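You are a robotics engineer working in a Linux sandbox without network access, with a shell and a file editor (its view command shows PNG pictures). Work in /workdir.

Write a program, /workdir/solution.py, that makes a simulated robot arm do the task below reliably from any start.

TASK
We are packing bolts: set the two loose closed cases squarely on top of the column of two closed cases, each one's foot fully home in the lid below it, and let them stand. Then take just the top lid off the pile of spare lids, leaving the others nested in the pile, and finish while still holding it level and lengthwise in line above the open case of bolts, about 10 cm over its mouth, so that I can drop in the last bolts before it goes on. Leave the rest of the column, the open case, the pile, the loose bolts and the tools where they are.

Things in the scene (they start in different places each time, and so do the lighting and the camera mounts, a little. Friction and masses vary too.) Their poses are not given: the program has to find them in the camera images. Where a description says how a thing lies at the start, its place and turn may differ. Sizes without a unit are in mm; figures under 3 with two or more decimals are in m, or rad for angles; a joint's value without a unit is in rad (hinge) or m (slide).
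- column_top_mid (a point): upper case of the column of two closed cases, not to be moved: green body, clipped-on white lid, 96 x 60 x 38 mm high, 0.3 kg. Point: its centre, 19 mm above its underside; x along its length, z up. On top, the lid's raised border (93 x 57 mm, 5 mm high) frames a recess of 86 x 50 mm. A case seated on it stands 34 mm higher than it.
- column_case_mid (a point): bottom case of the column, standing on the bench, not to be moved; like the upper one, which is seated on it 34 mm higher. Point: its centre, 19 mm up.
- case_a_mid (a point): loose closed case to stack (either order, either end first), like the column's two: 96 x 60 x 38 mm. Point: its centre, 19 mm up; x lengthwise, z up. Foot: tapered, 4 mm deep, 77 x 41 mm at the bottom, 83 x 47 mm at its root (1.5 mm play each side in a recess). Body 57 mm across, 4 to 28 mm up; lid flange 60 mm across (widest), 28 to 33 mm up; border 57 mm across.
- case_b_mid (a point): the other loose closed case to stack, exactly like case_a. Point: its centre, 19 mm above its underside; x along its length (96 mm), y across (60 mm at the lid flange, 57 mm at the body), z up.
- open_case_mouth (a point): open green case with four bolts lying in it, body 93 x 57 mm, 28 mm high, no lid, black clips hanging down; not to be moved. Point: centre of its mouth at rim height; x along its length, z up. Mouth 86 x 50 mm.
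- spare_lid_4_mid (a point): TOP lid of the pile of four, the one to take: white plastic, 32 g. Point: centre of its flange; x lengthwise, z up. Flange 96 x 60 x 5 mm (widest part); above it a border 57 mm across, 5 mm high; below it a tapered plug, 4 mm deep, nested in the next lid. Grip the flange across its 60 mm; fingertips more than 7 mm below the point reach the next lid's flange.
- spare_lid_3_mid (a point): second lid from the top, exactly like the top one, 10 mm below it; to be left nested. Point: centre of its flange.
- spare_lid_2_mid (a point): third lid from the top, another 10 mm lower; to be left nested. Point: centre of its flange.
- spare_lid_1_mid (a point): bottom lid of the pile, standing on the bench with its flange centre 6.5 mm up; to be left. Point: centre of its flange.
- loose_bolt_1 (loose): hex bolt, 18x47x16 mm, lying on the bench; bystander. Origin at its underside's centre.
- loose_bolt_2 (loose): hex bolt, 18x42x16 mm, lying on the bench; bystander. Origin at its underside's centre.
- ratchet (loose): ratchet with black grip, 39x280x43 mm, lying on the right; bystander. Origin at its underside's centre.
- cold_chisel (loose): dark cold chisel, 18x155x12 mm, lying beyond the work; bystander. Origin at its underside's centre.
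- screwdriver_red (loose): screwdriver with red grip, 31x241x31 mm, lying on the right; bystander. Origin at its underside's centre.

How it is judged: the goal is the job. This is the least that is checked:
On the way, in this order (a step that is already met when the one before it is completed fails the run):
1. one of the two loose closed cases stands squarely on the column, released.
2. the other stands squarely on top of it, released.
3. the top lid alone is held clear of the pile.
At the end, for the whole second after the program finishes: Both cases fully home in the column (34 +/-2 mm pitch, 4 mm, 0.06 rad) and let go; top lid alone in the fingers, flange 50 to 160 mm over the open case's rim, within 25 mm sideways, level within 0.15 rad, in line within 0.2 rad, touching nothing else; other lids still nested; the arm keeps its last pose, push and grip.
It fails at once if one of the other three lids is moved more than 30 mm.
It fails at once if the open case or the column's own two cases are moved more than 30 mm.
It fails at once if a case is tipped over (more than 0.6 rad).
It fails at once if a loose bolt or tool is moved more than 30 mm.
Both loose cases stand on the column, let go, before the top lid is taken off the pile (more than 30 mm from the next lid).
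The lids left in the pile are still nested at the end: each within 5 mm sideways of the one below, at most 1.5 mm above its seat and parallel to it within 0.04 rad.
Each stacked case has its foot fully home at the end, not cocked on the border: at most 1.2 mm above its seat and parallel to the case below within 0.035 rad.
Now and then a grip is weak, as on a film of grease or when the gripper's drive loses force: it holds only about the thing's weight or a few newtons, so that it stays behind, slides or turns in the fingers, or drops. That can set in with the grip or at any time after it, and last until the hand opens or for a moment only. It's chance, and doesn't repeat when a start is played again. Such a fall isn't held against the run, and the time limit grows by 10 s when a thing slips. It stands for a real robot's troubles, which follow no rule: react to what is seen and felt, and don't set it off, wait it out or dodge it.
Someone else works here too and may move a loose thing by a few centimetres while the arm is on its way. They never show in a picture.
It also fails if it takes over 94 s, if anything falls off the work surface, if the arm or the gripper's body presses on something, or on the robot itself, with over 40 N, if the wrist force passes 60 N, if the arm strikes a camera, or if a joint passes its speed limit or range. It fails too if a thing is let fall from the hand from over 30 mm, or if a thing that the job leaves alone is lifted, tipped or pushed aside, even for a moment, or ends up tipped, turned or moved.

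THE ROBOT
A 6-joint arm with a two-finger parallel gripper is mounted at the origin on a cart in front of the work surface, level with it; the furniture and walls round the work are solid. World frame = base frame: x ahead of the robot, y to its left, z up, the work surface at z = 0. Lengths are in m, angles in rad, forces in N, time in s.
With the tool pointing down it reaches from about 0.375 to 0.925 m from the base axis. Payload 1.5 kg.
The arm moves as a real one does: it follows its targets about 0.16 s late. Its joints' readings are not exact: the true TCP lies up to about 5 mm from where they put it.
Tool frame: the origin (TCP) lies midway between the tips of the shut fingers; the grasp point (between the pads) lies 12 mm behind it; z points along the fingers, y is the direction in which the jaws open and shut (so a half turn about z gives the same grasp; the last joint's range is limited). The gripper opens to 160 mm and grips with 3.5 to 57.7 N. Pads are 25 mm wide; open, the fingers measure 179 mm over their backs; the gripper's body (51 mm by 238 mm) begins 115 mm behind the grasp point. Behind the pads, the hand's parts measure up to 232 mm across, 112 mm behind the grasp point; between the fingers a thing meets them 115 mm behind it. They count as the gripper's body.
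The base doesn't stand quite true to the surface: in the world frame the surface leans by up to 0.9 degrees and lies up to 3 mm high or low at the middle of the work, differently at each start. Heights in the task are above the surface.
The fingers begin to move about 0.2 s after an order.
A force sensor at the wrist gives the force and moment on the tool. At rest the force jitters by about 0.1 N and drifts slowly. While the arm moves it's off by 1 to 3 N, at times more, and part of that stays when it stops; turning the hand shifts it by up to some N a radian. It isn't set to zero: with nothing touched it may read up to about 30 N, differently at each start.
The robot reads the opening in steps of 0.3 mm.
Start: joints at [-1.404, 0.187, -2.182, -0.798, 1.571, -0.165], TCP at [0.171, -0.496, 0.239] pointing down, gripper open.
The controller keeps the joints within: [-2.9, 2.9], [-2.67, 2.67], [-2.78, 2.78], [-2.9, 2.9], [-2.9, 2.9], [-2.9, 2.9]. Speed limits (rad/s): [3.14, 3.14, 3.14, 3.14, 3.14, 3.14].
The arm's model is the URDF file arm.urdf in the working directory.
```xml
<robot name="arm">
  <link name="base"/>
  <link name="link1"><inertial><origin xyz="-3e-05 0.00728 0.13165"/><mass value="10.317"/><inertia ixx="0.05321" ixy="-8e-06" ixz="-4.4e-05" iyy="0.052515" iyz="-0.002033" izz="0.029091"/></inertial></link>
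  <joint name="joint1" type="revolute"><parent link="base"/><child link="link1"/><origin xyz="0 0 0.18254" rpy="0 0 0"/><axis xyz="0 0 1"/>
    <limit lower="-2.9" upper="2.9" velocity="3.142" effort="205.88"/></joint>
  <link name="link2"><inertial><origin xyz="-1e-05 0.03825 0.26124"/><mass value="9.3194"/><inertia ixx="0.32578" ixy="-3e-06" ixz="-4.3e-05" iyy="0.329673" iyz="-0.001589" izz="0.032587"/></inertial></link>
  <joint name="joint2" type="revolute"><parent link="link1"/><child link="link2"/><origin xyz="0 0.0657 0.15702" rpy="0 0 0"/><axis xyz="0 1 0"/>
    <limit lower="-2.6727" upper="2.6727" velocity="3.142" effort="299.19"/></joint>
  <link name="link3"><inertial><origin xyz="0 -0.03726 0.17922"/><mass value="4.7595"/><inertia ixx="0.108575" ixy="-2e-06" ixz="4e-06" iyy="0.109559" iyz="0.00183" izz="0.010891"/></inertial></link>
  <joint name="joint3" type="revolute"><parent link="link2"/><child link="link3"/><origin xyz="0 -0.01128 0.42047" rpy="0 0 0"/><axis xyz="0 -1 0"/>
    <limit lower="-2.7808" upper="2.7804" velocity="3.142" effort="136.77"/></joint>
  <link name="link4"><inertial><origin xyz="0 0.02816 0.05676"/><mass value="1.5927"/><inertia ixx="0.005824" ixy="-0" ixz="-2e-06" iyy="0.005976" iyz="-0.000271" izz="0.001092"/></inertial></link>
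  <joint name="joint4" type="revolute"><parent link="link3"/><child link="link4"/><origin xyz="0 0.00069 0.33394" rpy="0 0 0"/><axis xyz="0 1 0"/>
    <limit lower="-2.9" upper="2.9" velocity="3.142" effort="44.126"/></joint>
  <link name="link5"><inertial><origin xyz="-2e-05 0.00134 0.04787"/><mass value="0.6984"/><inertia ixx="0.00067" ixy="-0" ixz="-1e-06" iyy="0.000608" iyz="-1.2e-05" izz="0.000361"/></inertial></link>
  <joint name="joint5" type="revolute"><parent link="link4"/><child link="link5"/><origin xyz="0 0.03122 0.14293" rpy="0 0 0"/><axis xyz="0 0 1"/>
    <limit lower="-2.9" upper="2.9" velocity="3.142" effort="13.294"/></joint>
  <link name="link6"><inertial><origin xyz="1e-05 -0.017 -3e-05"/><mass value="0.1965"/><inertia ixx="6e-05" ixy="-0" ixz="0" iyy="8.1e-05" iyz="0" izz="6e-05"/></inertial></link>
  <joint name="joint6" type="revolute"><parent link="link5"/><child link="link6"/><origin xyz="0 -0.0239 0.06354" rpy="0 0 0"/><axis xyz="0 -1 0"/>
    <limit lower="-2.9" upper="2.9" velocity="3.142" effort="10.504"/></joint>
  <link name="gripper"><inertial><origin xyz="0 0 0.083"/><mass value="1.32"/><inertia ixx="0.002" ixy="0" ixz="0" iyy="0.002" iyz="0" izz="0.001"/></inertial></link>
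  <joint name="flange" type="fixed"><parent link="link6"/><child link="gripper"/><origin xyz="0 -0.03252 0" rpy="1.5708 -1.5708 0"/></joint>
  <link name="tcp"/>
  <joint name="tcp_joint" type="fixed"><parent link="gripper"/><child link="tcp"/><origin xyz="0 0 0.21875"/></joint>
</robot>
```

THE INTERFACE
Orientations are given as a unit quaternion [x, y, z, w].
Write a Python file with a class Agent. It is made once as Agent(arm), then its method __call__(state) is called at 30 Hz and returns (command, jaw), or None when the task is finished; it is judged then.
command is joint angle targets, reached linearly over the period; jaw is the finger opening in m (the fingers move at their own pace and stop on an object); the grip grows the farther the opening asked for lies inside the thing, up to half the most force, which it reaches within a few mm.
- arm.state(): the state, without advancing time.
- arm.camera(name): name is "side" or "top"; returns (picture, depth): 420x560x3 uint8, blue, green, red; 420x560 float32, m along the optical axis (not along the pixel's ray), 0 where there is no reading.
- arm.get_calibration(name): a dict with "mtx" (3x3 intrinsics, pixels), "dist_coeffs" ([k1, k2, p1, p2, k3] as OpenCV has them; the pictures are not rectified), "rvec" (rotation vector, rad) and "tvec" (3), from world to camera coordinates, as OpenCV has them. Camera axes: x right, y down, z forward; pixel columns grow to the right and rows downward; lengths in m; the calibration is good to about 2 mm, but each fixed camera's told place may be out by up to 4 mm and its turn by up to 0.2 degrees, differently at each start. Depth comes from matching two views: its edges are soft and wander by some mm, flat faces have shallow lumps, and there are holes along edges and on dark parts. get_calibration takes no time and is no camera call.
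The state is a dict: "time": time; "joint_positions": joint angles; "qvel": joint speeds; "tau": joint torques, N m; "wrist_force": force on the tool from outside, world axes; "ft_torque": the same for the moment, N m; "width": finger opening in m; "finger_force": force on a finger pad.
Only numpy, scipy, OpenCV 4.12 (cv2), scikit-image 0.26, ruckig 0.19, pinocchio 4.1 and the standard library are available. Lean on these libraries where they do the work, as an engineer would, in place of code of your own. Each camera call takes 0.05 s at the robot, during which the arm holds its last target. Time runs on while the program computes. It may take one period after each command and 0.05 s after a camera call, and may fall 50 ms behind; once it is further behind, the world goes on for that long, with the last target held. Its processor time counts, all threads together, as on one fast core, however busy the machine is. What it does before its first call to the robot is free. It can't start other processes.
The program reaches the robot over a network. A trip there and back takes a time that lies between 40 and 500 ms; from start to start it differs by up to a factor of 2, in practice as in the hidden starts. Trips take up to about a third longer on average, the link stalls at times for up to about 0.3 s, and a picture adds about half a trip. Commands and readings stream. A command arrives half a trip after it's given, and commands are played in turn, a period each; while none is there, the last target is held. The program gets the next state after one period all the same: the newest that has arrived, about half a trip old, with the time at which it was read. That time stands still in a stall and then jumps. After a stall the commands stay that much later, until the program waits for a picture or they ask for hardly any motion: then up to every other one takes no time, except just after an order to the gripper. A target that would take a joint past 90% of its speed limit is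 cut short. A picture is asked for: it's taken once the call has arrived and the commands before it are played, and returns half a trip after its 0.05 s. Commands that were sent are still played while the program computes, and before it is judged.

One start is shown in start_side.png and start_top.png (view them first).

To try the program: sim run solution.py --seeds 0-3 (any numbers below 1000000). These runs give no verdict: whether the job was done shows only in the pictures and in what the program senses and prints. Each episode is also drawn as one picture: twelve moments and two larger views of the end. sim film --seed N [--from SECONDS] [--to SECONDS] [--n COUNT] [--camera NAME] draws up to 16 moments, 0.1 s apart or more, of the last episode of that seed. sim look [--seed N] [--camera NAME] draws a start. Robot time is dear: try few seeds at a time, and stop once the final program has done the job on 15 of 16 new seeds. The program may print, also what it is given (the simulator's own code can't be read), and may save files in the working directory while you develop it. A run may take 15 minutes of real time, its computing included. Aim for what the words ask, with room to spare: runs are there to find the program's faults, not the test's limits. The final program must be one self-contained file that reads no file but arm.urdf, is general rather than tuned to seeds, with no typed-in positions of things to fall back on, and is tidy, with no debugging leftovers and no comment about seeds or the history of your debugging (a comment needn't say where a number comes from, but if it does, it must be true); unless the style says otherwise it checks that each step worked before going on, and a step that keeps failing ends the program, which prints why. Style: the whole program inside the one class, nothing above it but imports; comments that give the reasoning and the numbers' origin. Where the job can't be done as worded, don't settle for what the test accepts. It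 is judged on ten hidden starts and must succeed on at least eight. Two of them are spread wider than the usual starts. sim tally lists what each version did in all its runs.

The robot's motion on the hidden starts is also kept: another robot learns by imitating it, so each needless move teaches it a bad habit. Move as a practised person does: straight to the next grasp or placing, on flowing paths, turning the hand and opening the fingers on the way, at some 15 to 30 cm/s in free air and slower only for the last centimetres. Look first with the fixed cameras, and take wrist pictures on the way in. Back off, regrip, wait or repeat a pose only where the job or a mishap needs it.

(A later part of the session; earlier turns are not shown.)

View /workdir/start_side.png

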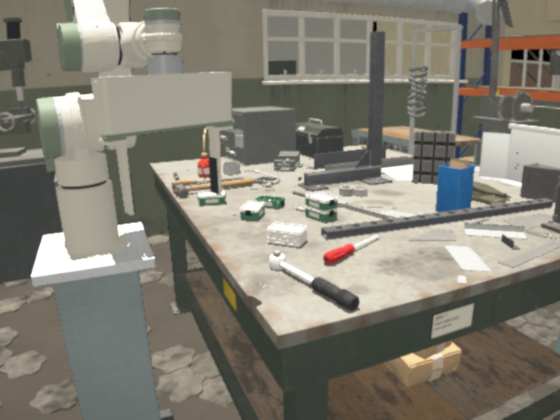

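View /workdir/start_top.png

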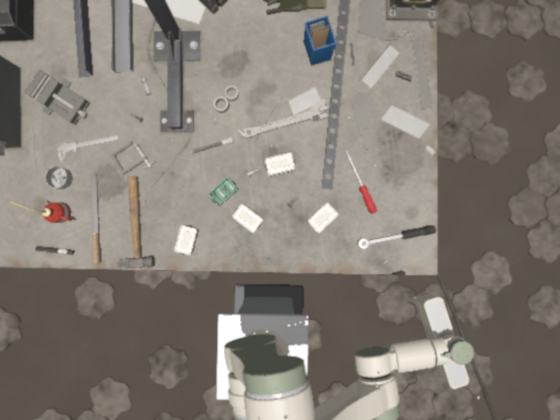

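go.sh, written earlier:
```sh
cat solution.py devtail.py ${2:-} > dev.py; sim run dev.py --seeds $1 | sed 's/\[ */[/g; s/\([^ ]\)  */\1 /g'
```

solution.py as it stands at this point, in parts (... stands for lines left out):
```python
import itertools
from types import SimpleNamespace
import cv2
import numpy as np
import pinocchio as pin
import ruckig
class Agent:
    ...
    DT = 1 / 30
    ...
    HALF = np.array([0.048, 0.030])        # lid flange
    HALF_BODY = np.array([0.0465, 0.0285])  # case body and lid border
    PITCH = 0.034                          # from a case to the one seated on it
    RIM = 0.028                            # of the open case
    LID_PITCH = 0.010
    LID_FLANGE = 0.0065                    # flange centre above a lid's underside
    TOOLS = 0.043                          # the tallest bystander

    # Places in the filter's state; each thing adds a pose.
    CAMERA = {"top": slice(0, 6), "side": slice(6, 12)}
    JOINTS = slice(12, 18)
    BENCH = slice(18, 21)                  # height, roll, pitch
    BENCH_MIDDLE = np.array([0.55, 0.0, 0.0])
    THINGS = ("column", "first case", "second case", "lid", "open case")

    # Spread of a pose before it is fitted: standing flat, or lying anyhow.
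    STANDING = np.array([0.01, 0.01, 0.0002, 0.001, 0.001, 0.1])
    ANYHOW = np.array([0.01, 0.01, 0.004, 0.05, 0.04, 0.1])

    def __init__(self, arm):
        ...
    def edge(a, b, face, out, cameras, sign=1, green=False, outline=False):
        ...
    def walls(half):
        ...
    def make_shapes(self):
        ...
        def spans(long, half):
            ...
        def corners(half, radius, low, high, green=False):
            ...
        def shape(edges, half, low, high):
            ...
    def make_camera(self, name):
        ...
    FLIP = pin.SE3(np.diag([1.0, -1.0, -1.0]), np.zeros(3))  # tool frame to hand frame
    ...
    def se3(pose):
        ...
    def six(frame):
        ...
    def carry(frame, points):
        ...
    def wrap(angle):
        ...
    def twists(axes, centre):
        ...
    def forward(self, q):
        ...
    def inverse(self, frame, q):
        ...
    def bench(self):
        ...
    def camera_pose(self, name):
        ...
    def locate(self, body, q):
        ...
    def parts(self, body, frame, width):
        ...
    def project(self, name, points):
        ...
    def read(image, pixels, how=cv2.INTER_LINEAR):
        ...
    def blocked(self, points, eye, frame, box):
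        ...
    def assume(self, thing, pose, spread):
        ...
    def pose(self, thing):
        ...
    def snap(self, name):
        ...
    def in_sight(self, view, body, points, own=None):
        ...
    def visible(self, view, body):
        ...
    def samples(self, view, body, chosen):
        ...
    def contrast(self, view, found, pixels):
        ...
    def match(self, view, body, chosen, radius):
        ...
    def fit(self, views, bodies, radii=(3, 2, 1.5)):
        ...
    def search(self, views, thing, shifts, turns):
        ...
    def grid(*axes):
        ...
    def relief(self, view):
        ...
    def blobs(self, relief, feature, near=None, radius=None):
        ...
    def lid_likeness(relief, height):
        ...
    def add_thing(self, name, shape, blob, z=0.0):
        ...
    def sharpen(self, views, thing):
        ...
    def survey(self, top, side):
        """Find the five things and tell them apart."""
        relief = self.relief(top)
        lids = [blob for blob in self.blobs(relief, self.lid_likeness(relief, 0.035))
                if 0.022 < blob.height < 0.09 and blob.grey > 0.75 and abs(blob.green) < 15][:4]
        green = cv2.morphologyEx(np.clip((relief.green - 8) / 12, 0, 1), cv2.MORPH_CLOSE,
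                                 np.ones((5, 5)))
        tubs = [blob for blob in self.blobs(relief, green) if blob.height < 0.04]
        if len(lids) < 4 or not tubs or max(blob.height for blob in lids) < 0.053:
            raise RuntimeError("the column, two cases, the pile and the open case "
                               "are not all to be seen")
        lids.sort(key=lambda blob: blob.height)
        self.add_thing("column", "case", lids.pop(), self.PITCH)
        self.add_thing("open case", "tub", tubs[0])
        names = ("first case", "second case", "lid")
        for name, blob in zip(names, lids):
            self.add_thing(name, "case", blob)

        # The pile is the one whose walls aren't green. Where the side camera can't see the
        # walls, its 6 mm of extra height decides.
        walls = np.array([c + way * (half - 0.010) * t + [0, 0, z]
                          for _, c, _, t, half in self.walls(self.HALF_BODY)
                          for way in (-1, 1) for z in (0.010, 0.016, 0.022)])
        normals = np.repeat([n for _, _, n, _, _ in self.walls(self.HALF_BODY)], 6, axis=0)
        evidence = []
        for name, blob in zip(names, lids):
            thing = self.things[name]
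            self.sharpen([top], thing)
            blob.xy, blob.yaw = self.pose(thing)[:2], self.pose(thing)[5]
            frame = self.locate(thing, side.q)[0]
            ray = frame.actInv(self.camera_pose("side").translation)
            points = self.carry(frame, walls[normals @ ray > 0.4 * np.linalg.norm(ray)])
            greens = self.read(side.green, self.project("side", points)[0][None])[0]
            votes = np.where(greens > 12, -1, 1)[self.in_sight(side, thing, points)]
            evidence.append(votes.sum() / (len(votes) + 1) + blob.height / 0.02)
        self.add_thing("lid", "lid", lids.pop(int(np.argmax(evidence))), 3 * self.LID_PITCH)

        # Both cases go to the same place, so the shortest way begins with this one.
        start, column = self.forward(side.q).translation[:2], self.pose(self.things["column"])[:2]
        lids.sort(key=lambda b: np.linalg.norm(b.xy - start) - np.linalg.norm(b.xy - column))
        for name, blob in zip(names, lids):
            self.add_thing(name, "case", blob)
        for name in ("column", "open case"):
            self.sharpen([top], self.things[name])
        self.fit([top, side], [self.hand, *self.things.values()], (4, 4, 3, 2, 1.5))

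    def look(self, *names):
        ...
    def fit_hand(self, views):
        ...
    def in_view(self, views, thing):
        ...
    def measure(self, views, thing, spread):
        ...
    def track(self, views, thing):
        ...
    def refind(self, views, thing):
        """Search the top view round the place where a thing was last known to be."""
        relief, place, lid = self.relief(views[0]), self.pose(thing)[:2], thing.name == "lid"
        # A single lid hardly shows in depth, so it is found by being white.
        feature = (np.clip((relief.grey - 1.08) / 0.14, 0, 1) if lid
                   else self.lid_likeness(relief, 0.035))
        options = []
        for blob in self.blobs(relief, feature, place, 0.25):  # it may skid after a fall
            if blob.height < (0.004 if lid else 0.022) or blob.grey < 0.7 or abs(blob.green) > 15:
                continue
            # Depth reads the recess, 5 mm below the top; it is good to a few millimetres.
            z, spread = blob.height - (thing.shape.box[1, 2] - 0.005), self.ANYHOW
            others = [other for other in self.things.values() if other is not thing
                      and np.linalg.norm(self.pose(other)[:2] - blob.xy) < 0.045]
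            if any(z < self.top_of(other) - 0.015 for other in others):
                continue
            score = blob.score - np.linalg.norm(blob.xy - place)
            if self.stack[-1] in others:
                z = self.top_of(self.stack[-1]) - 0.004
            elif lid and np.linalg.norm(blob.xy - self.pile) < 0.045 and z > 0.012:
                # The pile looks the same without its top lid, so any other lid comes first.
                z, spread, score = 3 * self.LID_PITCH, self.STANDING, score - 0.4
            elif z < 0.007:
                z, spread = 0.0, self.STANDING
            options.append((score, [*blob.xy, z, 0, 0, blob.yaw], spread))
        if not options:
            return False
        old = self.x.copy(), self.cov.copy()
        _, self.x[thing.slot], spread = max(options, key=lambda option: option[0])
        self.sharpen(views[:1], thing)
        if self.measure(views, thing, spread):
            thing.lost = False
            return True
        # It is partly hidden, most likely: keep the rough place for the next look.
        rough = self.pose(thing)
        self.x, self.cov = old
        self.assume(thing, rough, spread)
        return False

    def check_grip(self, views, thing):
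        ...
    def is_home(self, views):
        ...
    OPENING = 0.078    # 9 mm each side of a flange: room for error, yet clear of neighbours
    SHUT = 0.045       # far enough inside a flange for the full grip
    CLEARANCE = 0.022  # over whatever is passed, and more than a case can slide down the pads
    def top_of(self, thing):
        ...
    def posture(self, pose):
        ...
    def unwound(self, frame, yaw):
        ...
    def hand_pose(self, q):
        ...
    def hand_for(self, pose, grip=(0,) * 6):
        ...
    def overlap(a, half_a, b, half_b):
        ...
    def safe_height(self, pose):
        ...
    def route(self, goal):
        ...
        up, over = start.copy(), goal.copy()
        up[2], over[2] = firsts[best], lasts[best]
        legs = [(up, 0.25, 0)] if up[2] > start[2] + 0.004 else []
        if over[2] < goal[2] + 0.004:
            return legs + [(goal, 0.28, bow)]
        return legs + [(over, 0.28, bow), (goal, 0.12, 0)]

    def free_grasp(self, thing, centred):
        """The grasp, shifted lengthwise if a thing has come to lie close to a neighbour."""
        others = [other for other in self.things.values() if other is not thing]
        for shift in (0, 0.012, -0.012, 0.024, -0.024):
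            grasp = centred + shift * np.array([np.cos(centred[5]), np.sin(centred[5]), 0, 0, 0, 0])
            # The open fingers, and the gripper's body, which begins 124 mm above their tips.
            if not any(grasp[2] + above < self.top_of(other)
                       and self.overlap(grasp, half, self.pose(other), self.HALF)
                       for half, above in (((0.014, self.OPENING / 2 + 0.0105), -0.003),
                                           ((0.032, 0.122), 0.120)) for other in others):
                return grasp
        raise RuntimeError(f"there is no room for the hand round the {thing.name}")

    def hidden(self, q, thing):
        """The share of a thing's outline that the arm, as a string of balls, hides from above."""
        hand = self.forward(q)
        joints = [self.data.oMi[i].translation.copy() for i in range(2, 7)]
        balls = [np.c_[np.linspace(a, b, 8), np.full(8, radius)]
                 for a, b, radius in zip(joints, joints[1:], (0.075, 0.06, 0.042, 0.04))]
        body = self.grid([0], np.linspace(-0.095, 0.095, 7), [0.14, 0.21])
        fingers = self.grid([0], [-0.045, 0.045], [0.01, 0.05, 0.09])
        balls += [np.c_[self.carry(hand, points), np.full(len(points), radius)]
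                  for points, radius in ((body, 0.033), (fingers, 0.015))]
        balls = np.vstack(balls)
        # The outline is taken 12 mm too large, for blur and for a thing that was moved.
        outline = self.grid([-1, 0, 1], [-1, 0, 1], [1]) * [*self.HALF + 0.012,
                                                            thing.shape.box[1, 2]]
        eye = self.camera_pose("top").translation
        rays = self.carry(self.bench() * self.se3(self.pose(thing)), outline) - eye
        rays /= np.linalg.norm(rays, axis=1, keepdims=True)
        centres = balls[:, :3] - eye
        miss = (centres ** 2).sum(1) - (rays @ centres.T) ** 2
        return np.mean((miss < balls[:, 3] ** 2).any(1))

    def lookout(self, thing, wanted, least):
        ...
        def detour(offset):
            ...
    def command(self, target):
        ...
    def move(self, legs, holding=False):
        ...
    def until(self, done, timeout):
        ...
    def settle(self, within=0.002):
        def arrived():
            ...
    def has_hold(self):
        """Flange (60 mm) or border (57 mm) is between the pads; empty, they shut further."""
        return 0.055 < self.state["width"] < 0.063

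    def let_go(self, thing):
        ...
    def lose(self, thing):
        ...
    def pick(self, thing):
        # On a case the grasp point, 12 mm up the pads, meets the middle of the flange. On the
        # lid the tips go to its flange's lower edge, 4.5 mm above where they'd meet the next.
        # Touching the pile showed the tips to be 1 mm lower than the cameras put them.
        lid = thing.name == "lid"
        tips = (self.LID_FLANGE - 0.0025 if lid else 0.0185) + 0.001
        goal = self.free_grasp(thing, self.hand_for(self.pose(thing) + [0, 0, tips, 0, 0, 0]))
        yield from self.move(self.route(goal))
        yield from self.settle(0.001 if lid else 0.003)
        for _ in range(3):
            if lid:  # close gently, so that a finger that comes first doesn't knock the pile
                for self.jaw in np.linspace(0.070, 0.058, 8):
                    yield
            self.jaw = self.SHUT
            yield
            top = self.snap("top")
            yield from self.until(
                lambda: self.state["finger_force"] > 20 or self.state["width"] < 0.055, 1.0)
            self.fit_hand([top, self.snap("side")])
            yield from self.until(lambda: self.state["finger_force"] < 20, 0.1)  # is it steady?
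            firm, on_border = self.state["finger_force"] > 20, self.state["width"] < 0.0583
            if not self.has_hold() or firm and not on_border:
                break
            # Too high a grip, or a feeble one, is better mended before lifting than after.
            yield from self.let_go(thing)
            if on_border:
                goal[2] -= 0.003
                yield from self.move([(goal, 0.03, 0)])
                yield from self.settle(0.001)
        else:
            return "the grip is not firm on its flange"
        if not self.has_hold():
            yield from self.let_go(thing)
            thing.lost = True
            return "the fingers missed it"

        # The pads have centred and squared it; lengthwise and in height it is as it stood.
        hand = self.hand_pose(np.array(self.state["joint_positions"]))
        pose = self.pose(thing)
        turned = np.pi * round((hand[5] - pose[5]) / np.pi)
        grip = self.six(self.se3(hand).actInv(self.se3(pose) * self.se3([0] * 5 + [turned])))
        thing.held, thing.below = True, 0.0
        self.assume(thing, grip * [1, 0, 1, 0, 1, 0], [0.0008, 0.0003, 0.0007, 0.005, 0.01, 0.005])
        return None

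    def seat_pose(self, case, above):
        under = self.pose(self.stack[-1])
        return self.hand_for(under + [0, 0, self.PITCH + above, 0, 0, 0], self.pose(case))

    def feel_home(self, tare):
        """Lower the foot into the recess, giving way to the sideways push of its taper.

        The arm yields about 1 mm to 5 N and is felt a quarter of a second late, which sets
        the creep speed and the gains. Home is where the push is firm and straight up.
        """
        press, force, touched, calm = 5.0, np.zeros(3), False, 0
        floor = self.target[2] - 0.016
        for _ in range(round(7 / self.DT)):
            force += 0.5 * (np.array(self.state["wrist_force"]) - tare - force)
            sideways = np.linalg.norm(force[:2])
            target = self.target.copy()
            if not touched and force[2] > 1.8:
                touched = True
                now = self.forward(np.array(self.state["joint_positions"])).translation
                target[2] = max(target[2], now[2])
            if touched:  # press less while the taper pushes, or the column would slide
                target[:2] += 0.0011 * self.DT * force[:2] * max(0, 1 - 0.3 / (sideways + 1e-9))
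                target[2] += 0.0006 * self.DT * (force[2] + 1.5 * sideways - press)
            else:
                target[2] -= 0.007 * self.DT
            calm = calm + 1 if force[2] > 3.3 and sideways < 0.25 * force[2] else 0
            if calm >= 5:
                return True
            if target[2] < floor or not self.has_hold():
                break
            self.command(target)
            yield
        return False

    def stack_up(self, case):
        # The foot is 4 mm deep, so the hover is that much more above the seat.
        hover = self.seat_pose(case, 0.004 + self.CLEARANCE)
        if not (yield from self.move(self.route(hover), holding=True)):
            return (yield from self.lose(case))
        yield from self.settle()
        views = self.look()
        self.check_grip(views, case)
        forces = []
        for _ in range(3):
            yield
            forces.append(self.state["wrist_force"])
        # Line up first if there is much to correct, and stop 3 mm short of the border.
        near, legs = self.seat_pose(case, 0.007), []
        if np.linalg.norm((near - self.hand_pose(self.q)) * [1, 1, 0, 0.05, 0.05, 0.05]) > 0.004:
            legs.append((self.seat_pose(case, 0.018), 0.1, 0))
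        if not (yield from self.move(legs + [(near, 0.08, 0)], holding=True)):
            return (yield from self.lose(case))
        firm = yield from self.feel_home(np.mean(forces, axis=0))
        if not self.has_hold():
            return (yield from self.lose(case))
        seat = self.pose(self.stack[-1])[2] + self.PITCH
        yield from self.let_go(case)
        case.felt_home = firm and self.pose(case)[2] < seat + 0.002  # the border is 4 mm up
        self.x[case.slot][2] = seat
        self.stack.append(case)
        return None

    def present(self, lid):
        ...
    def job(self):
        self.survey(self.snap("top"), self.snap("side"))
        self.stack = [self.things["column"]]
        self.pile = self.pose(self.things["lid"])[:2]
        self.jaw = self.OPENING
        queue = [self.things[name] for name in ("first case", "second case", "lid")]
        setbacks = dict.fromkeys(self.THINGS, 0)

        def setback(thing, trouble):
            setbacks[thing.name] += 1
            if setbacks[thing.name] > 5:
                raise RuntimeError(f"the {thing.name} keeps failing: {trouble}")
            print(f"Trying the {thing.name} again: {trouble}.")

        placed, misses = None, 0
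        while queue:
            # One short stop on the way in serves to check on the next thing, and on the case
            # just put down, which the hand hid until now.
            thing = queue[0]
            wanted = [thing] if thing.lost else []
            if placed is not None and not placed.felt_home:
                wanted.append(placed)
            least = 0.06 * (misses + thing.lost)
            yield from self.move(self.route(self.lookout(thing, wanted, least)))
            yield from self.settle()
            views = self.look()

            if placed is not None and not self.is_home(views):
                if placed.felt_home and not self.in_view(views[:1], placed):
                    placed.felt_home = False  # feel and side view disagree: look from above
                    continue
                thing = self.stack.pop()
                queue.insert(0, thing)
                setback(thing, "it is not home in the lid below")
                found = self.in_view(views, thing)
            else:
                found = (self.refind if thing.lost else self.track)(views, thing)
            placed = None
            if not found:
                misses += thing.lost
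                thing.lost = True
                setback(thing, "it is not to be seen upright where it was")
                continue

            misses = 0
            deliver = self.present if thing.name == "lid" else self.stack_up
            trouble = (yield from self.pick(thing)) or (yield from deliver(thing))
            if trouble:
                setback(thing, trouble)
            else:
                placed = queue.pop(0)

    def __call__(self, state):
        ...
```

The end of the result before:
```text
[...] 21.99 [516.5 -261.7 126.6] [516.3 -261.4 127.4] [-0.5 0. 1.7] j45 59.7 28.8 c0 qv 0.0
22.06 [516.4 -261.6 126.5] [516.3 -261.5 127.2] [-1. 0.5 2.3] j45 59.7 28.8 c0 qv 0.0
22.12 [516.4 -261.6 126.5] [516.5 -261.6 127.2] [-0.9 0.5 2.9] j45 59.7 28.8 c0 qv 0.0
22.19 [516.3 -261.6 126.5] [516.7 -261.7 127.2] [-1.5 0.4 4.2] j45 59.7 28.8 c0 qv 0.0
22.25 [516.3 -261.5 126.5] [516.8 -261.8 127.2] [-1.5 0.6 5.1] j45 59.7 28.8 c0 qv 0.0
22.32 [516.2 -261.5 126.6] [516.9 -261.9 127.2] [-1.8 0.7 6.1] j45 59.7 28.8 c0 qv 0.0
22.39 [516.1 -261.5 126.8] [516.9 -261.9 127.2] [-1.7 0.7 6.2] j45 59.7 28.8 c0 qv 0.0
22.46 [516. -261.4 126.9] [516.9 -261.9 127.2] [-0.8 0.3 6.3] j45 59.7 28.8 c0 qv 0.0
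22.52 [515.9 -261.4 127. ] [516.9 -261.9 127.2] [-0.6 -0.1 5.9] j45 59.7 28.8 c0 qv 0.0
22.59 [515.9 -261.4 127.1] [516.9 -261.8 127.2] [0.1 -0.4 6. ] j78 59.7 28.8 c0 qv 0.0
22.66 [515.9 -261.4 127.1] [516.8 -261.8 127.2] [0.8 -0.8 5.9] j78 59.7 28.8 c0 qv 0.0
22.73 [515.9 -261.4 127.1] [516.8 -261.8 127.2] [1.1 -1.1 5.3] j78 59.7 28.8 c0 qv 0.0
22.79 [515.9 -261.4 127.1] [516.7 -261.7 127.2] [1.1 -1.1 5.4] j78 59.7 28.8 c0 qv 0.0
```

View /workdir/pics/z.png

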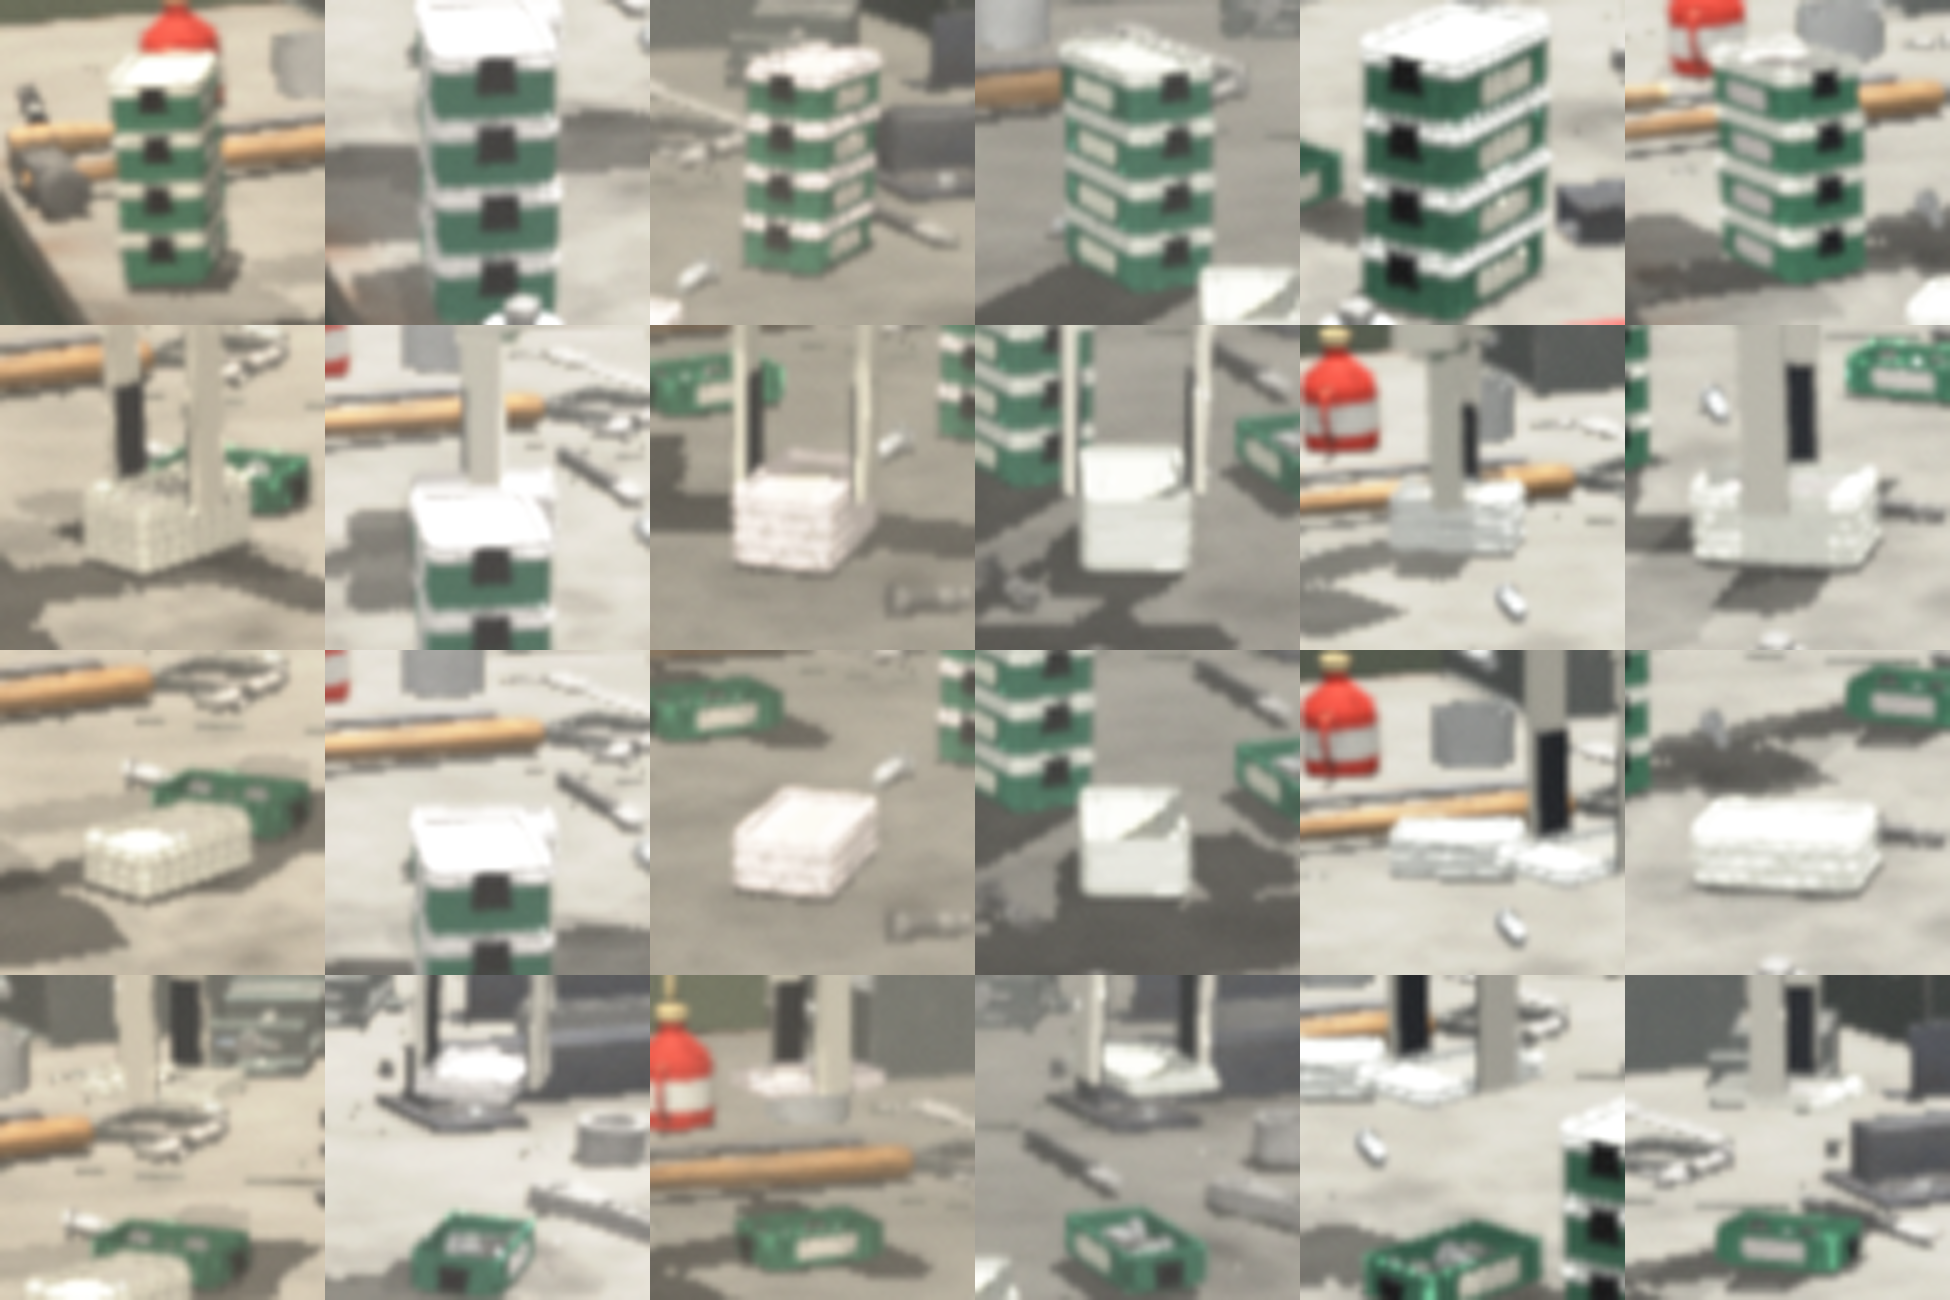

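```bash
cd /workdir; cat > ed.py <<'E'
s=open('solution.py').read()
def R(a,b):
    global s
    assert s.count(a)==1,a
    s=s.replace(a,b)
def between(a,b,new):
    global s
    i=s.index(a);j=s.index(b,i);s=s[:i]+new+s[j:]
def save(): open('solution.py','w').write(s)
E
python - <<'E'
exec(open('ed.py').read())
R("return 0.055 < self.state","return 0.053 < self.state")
R('self.state["width"] < 0.055, 1.0)','self.state["width"] < 0.053, 1.0)')
between("    def free_grasp","    def hidden(",'''    def free_grasp(self, thing, centred):
        """The grasp, shifted lengthwise if a thing has come to lie close to a neighbour."""
        neighbours = [(self.pose(other), self.top_of(other))
                      for other in self.things.values() if other is not thing]
        neighbours.append((self.pile, 0.034))  # the three lids that stay
        # Each open finger, and the gripper's body, which begins 124 mm above their tips:
        # place across the jaws, height, half size. All have a millimetre or more to spare.
        finger = self.OPENING / 2 + 0.0045
        parts = ((finger, -0.003, (0.014, 0.006)), (-finger, -0.003, (0.014, 0.006)),
                 (0, 0.120, (0.032, 0.122)))
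        for shift in (0, 0.012, -0.012, 0.024, -0.024):
            def place(across):
                return np.r_[self.se3(centred).act(np.array([shift, across, 0])), centred[3:]]

            if not any(centred[2] + above < top and self.overlap(place(across), half, pose, self.HALF)
                       for across, above, half in parts for pose, top in neighbours):
                return place(0)
        raise RuntimeError(f"there is no room for the hand round the {thing.name}")

''')
R('self.pile = self.pose(self.things["lid"])[:2]','self.pile = self.pose(self.things["lid"])')
between("            elif lid and np.linalg.norm(blob.xy - self.pile)","            elif z < 0.007",'''            elif np.linalg.norm(blob.xy - self.pile[:2]) < (0.012 if lid else 0.03):
                if lid and (z < 0.024 or np.linalg.norm(place - self.pile[:2]) > 0.1):
                    continue  # only the three lids that are to stay
                if lid:
                    # Depth may misjudge a lid's height, so any other lid comes first.
                    z, spread, score = self.pile[2], self.STANDING, score - 0.4
''')
R("< (0.012 if lid else 0.03):\n                if lid and (z < 0.024 or np.linalg.norm(place - self.pile[:2]) > 0.1):","< 0.012 and lid:\n                if z < 0.024 or np.linalg.norm(place - self.pile[:2]) > 0.1:")
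R('''                if lid:
                    # Depth may misjudge a lid's height, so any other lid comes first.
                    z, spread, score = self.pile[2], self.STANDING, score - 0.4
''','''                # Depth may misjudge the pile's height, so any other lid comes first.
                z, spread, score = self.pile[2], self.STANDING, score - 0.4
''')
R("        for _ in range(3):\n            if lid:  # close","        for attempt in range(3):\n            if lid:  # close")
R('''            if not self.has_hold() or firm and not on_border:
''','''            if not self.has_hold() or not on_border and (firm or attempt == 2):
''')
R('''            # Too high a grip, or a feeble one, is better mended before lifting than after.
''','''            # Too high a grip, or a feeble one, is better mended before lifting than after.
            # One that stays feeble is tried all the same: the lift will show if it holds.
''')
R('return "the grip is not firm on its flange"','return "the fingers don\'t meet its flange"')
between("    def feel_home(","    def stack_up",'''    def feel_home(self, tare, gap):
        """Lower the foot into the recess, giving way to the sideways push of its taper.

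        The arm yields about 1 mm to 5 N and is felt a quarter of a second late, which sets
        the speeds and gains. Home is where the push is firm and straight up; it is expected
        `gap` lower down. Returns whether it was felt.
        """
        press, force, touched, calm = 5.0, np.zeros(3), False, 0
        seat = self.target[2] - gap
        for _ in range(round(8 / self.DT)):
            force += 0.5 * (np.array(self.state["wrist_force"]) - tare - force)
            sideways = np.linalg.norm(force[:2])
            target = self.target.copy()
            if not touched and force[2] > 1.8:
                # Take back the lead that the target has over the arm.
                touched = True
                now = self.forward(np.array(self.state["joint_positions"])).translation
                target[2] = max(target[2], now[2] - 0.0003)
            if touched:
                # Press less while the taper pushes, or the column would slide. The last
                # 0.3 N sideways is within the sensor's error.
                target[:2] += 0.0011 * self.DT * force[:2] * max(0, 1 - 0.3 / (sideways + 1e-9))
                target[2] += 0.0006 * self.DT * (force[2] + 1.5 * sideways - press)
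            else:
                target[2] -= (0.008 if target[2] > seat - 0.0003 else 0.003) * self.DT
            calm = calm + 1 if force[2] > 3.0 and sideways < 0.27 * force[2] else 0
            if calm >= 4:
                return True
            if target[2] < seat - 0.009 or not self.has_hold():
                break
            self.command(target)
            yield
        return False

''')
R("near, legs = self.seat_pose(case, 0.007), []","gap = 0.007\n        near, legs = self.seat_pose(case, gap), []")
R("self.feel_home(np.mean(forces, axis=0))","self.feel_home(np.mean(forces, axis=0), gap)")
save()
E
cat > drop.py <<'E'

Dev=Agent
class Agent(Dev):
    plan=None;open_for=0
    def pick(s,t):
        r=yield from super().pick(t)
        if s.plan is None: s.plan=dict(PLANS[int(abs(s.cal['top']['tvec'][0])*1e6)])
        if t.name in s.plan: s.at=s.state['time']+s.plan.pop(t.name);s.armed=True
        return r
    armed=False
    def __call__(s,st):
        r=super().__call__(st)
        if s.armed and st['time']>s.at: s.armed=False;s.open_for=7;s.P('DROP at',s.target[:3]*1e3)
        if r and s.open_for: s.open_for-=1;return r[0],.0625
        return r
PLANS={53916:{'first case':1.2,'lid':1.5},64830:{'second case':2.3,'lid':1.3},63315:{'first case':.8,'lid':0.1},80543:{'first case':3.0,'lid':.55}}
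E
sh go.sh 8,10,11,12 drop.py
```

```text
seed 8: ran (43.98 s, 0.46 s of it while the program computed)
  peaks (forces smoothed over 0.04 s; joint_speed as a share of its limit): {'wrist_N': 6.24, 'joint_speed': 0.54}; upsets: ['case_a was moved 16 mm at 1.8 s']
  printed:
    0.3 {'column': [378, 230, 1168], 'open case': [572, 115, 2307], 'first case': [449, -315, 1029], 'second case': [492, -107, 2145], 'lid': [498, 30, 418]}
    3.1 track first case True [8.9 13. 0. 3.3] sc 0.82 0.33 [26, 51] dist 3 dh [-1.1 2.4 -0.5]
    4.7 picked first case None dh [-0.5 0.4 0.1] w 59.7
    6.0 DROP at [438.8 -147. 98.8]
    Trying the first case again: it slipped out of the fingers.
    8.7 refind first case True [-10.3 -113. -0. 402.9] dist 90 dh [-0.4 0. -0.9]
    11.4 picked first case None dh [0.6 -0.3 0. ] w 59.7
    14.2 grip [-24.9 -20.1 2.2] -> [-25.5 -20. 0.3] sc 0.86 0.82 dh [-0.5 -0.1 -0.5] w 59.7 f 29
    16.4 felt True 1.5s at [0.7 -0.6 -0.5] maxF 8.1 lat 1.9 [-1.6 -0.8 7.3]
    19.8 home True [0.5 -1. 33.5 -0.8 2.6 6.9] [(48, 48), (42, 42)] True
    19.8 track second case False [0. 0. 0. 0.] sc 0.54 0.35 [3, 85] dist 1 dh [0.3 -0.3 0.1]
    Trying the second case again: it is not to be seen upright where it was.
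    21.4 refind second case True [1.6 0.2 -0. -403.9] dist 90 dh [0.2 -0.1 -0.1]
    23.4 picked second case None dh [0.3 -0.3 0.1] w 59.7
    26.6 grip [-0.9 -20.3 2.2] -> [-1.5 -20.2 -0.3] sc 0.81 0.80 dh [-0.4 0.2 -0.4] w 59.7 f 29
    28.6 felt True 1.4s at [-0.8 0.6 0.1] maxF 6.4 lat 1.7 [-1.5 -0.7 6.1]
    32.7 home True [1. 0.5 33.8 0.9 2.5 2.3] [(48, 48), (42, 41)] True
    32.7 track lid True [0. 0. 0. 0.] sc 0.65 0.64 [10, 22] dist 0 dh [0.1 -0.1 0.2]
    34.4 picked lid None dh [-0.1 -0. -0. ] w 59.4
    35.9 DROP at [573.4 115.3 127.9]
    36.6 grip [-0.1 -5.2 0.3] -> [4.1 -1. 328. ] sc 0.72 0.27 dh [-0.3 0. -0.1] w 45.3 f 0
    Trying the lid again: it slipped out of the fingers.
    38.5 refind lid True [1.1 -1.2 26.6 48.4] dist 90 dh [0.3 -0.2 0.1]
    40.8 picked lid None dh [-0.1 0.2 0.1] w 59.1
    42.3 grip [0.1 -5.2 -7.4] -> [0.7 -5.6 -4.8] sc 0.83 0.73 dh [-0. -0.1 -0. ] w 59.1 f 29
    data/r53916.pkl
seed 10: ran (43.32 s, 0.38 s of it while the program computed)
  peaks (forces smoothed over 0.04 s; joint_speed as a share of its limit): {'wrist_N': 6.1, 'joint_speed': 0.41}
  printed:
    0.3 {'column': [667, 145, 713], 'open case': [489, 262, 197], 'first case': [479, -299, 849], 'second case': [589, -75, 1424], 'lid': [456, -57, 931]}
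    3.2 track first case True [0. 0. 0. 0.] sc 0.83 0.83 [17, 50] dist 3 dh [-1.2 1.9 -0.6]
    4.8 picked first case None dh [-0.3 0.1 -0.1] w 59.7
    8.5 grip [0.3 -20. 0.4] -> [-0.5 -20.3 -3.3] sc 0.91 0.88 dh [-0.1 -0.7 0.1] w 59.7 f 29
    10.9 felt True 1.7s at [0.7 -0.5 -0.6] maxF 5.2 lat 1.5 [-0.4 -0.2 4.3]
    13.9 home True [0.4 -0. 33.6 -0.8 1.4 -0.5] [(48, 48), (48, 48)] True
    13.9 track second case True [0. 0. 0. 0.] sc 0.83 0.83 [14, 52] dist 0 dh [0.5 -0.2 0.1]
    15.5 picked second case None dh [0.2 -0.1 -0.1] w 59.7
    Trying the second case again: it slipped out of the fingers.
    17.9 DROP at [618.5 21.2 68.9]
    18.3 refind second case True [-5.4 -7.9 -0. 26.6] dist 90 dh [0.4 -0.3 0.2]
    20.5 picked second case None dh [-0.1 0.2 -0.2] w 59.7
    23.3 grip [0.4 -19.9 -0. ] -> [-0. -19.7 3.5] sc 0.88 0.87 dh [-0.4 -0.1 -0.2] w 59.7 f 29
    25.4 felt True 1.5s at [-0.8 0.4 -0.1] maxF 5.0 lat 1.1 [-1.1 -0. 5. ]
    29.4 home True [-1.1 0.3 34.1 0.5 -2.1 -3.5] [(48, 48), (35, 35)] True
    29.4 track lid True [0. 0. 0. 0.] sc 0.81 0.81 [21, 26] dist 0 dh [-0.2 0. -0.1]
    31.2 picked lid None dh [-0.4 0.1 -0.2] w 59.4
    32.5 DROP at [475.4 91.3 101.4]
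    Trying the lid again: it slipped out of the fingers.
    35.4 refind lid True [-1.5 -90. 0. -788.5] dist 60 dh [0.3 -0.3 0.2]
    39.2 picked lid None dh [0.1 -0.1 -0. ] w 59.4
    41.6 grip [-0.3 -4.9 1.4] -> [-0.5 -5.2 1.7] sc 0.80 0.79 dh [0. 0. 0.2] w 59.4 f 29
    data/r64830.pkl
seed 11: ran (17.14 s, 0.55 s of it while the program computed)
  peaks (forces smoothed over 0.04 s; joint_speed as a share of its limit): {'wrist_N': 6.88, 'joint_speed': 0.28}
  printed:
    0.3 {'column': [497, 23, 1744], 'open case': [658, -56, 1576], 'first case': [396, 194, 1611], 'second case': [559, 199, 2195], 'lid': [510, -138, 1234]}
    4.6 track first case True [0. 0. 0. 0.] sc 0.93 0.93 [20, 52] dist 4 dh [-1.7 -0.2 0.7]
    6.2 picked first case None dh [-0.2 -0. 0.1] w 59.7
    7.0 DROP at [405.7 183.5 109.5]
    Trying the first case again: it slipped out of the fingers.
    9.9 refind first case False [13.1 -47.9 -71.5 257.9] dist 90 dh [-0.8 0.3 0.2]
    Trying the first case again: it is not to be seen upright where it was.
    11.1 refind first case False [6.3 -170. -0.6 -774.6] dist 120 dh [-0.6 0.2 -0.2]
    Trying the first case again: it is not to be seen upright where it was.
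    12.7 refind first case False [0. 0. 0. 0.] dist 180 dh [-0.4 0. 0.1]
    Trying the first case again: it is not to be seen upright where it was.
    14.1 refind first case False [-2. -0.2 -0. 1.4] dist 240 dh [-0.3 -0.1 0.2]
    Trying the first case again: it is not to be seen upright where it was.
    15.5 refind first case False [17.7 49.6 -0. -33.1] dist 300 dh [-0.3 -0. -0.2]
    Stopped: the first case keeps failing: it is not to be seen upright where it was.
    data/r63315.pkl
seed 12: ran (49.08 s, 0.62 s of it while the program computed)
  peaks (forces smoothed over 0.04 s; joint_speed as a share of its limit): {'wrist_N': 46.56, 'joint_speed': 0.47}
  printed:
    0.3 {'column': [515, -262, 602], 'open case': [458, -107, 449], 'first case': [568, 169, 1707], 'second case': [565, 5, 1772], 'lid': [505, 360, 2692]}
    4.5 track first case True [0. 0. 0. 0.] sc 0.61 0.61 [18, 78] dist 2 dh [-0.9 0.3 -1.1]
    6.1 picked first case None dh [0. 0. -0.1] w 59.7
    9.3 grip [0.2 -20. 0.4] -> [0.7 -20.7 12.7] sc 0.68 0.61 dh [-0.9 0.4 -0.1] w 59.4 f 29
    9.4 DROP at [517.5 -261.1 119.2]
    Trying the first case again: it slipped out of the fingers.
    12.1 refind first case True [1.5 -1.7 -4.1 -46. ] dist 90 dh [-0.2 0.1 0. ]
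    14.1 picked first case None dh [-0.3 0. -0.1] w 59.7
    15.3 grip [-0. -20.1 22.1] -> [-0.7 -19.7 26.8] sc 0.75 0.73 dh [-0.2 -0.1 -0. ] w 59.7 f 29
    16.7 felt True 0.7s at [0.5 -1.1 4.6] maxF 6.1 lat 1.7 [-1.5 0.8 6.1]
    19.7 home True [0.3 -0.8 35.8 -38.7 16.7 -2.3] [(48, 44), (64, 50)] False
    19.7 track second case True [0. 0. 0. 0.] sc 0.56 0.56 [9, 63] dist 1 dh [0.5 -0.2 0.2]
    21.3 picked second case None dh [0.1 0.1 -0. ] w 59.7
    24.0 grip [0.1 -20.1 1.1] -> [-0. -19.8 5.8] sc 0.80 0.80 dh [-0.3 0.1 -0. ] w 59.7 f 29
    25.7 felt True 0.9s at [-0.6 0.8 4.2] maxF 9.5 lat 3.0 [-0.1 -0.2 5.4]
    30.6 home True [0.4 2. 35.4 -38.6 20.7 6.4] [(48, 47), (64, 48)] False
    30.6 track lid True [0. 0. 0. 0.] sc 0.72 0.72 [18, 28] dist 1 dh [-0.1 0.4 0.2]
    32.4 picked lid None dh [-0.2 0. -0.1] w 59.1
    32.9 DROP at [505.2 342.8 73.4]
    Trying the lid again: it slipped out of the fingers.
    36.0 refind lid False [7.6 200.4 22.3 1286.3] dist 60 dh [0.5 -0.1 0.3]
    Trying the lid again: it is not to be seen upright where it was.
    38.3 refind lid False [-10.8 -14.2 -9.1 1499.2] dist 180 dh [0. -0. -0.1]
    Trying the lid again: it is not to be seen upright where it was.
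    40.5 refind lid False [-13.9 9.9 -13.2 23.3] dist 180 dh [-0.3 0.1 -0.2]
    Trying the lid again: it is not to be seen upright where it was.
    41.8 refind lid True [9.8 -105.4 -0. 75.3] dist 240 dh [-0.1 0. -0. ]
    44.3 picked lid None dh [-0.1 -0. -0. ] w 59.4
    47.4 grip [-0.1 -5.2 0.5] -> [0. -5.2 -2.5] sc 0.84 0.76 dh [-0.1 0.2 0.1] w 59.4 f 29
    data/r80543.pkl
seed 8 drawn, picture: /workdir/pics/film_22_8.png
seed 10 drawn, picture: /workdir/pics/film_22_10.png
seed 11 drawn, picture: /workdir/pics/film_22_11.png
seed 12 drawn, picture: /workdir/pics/film_22_12.png
4 run
```

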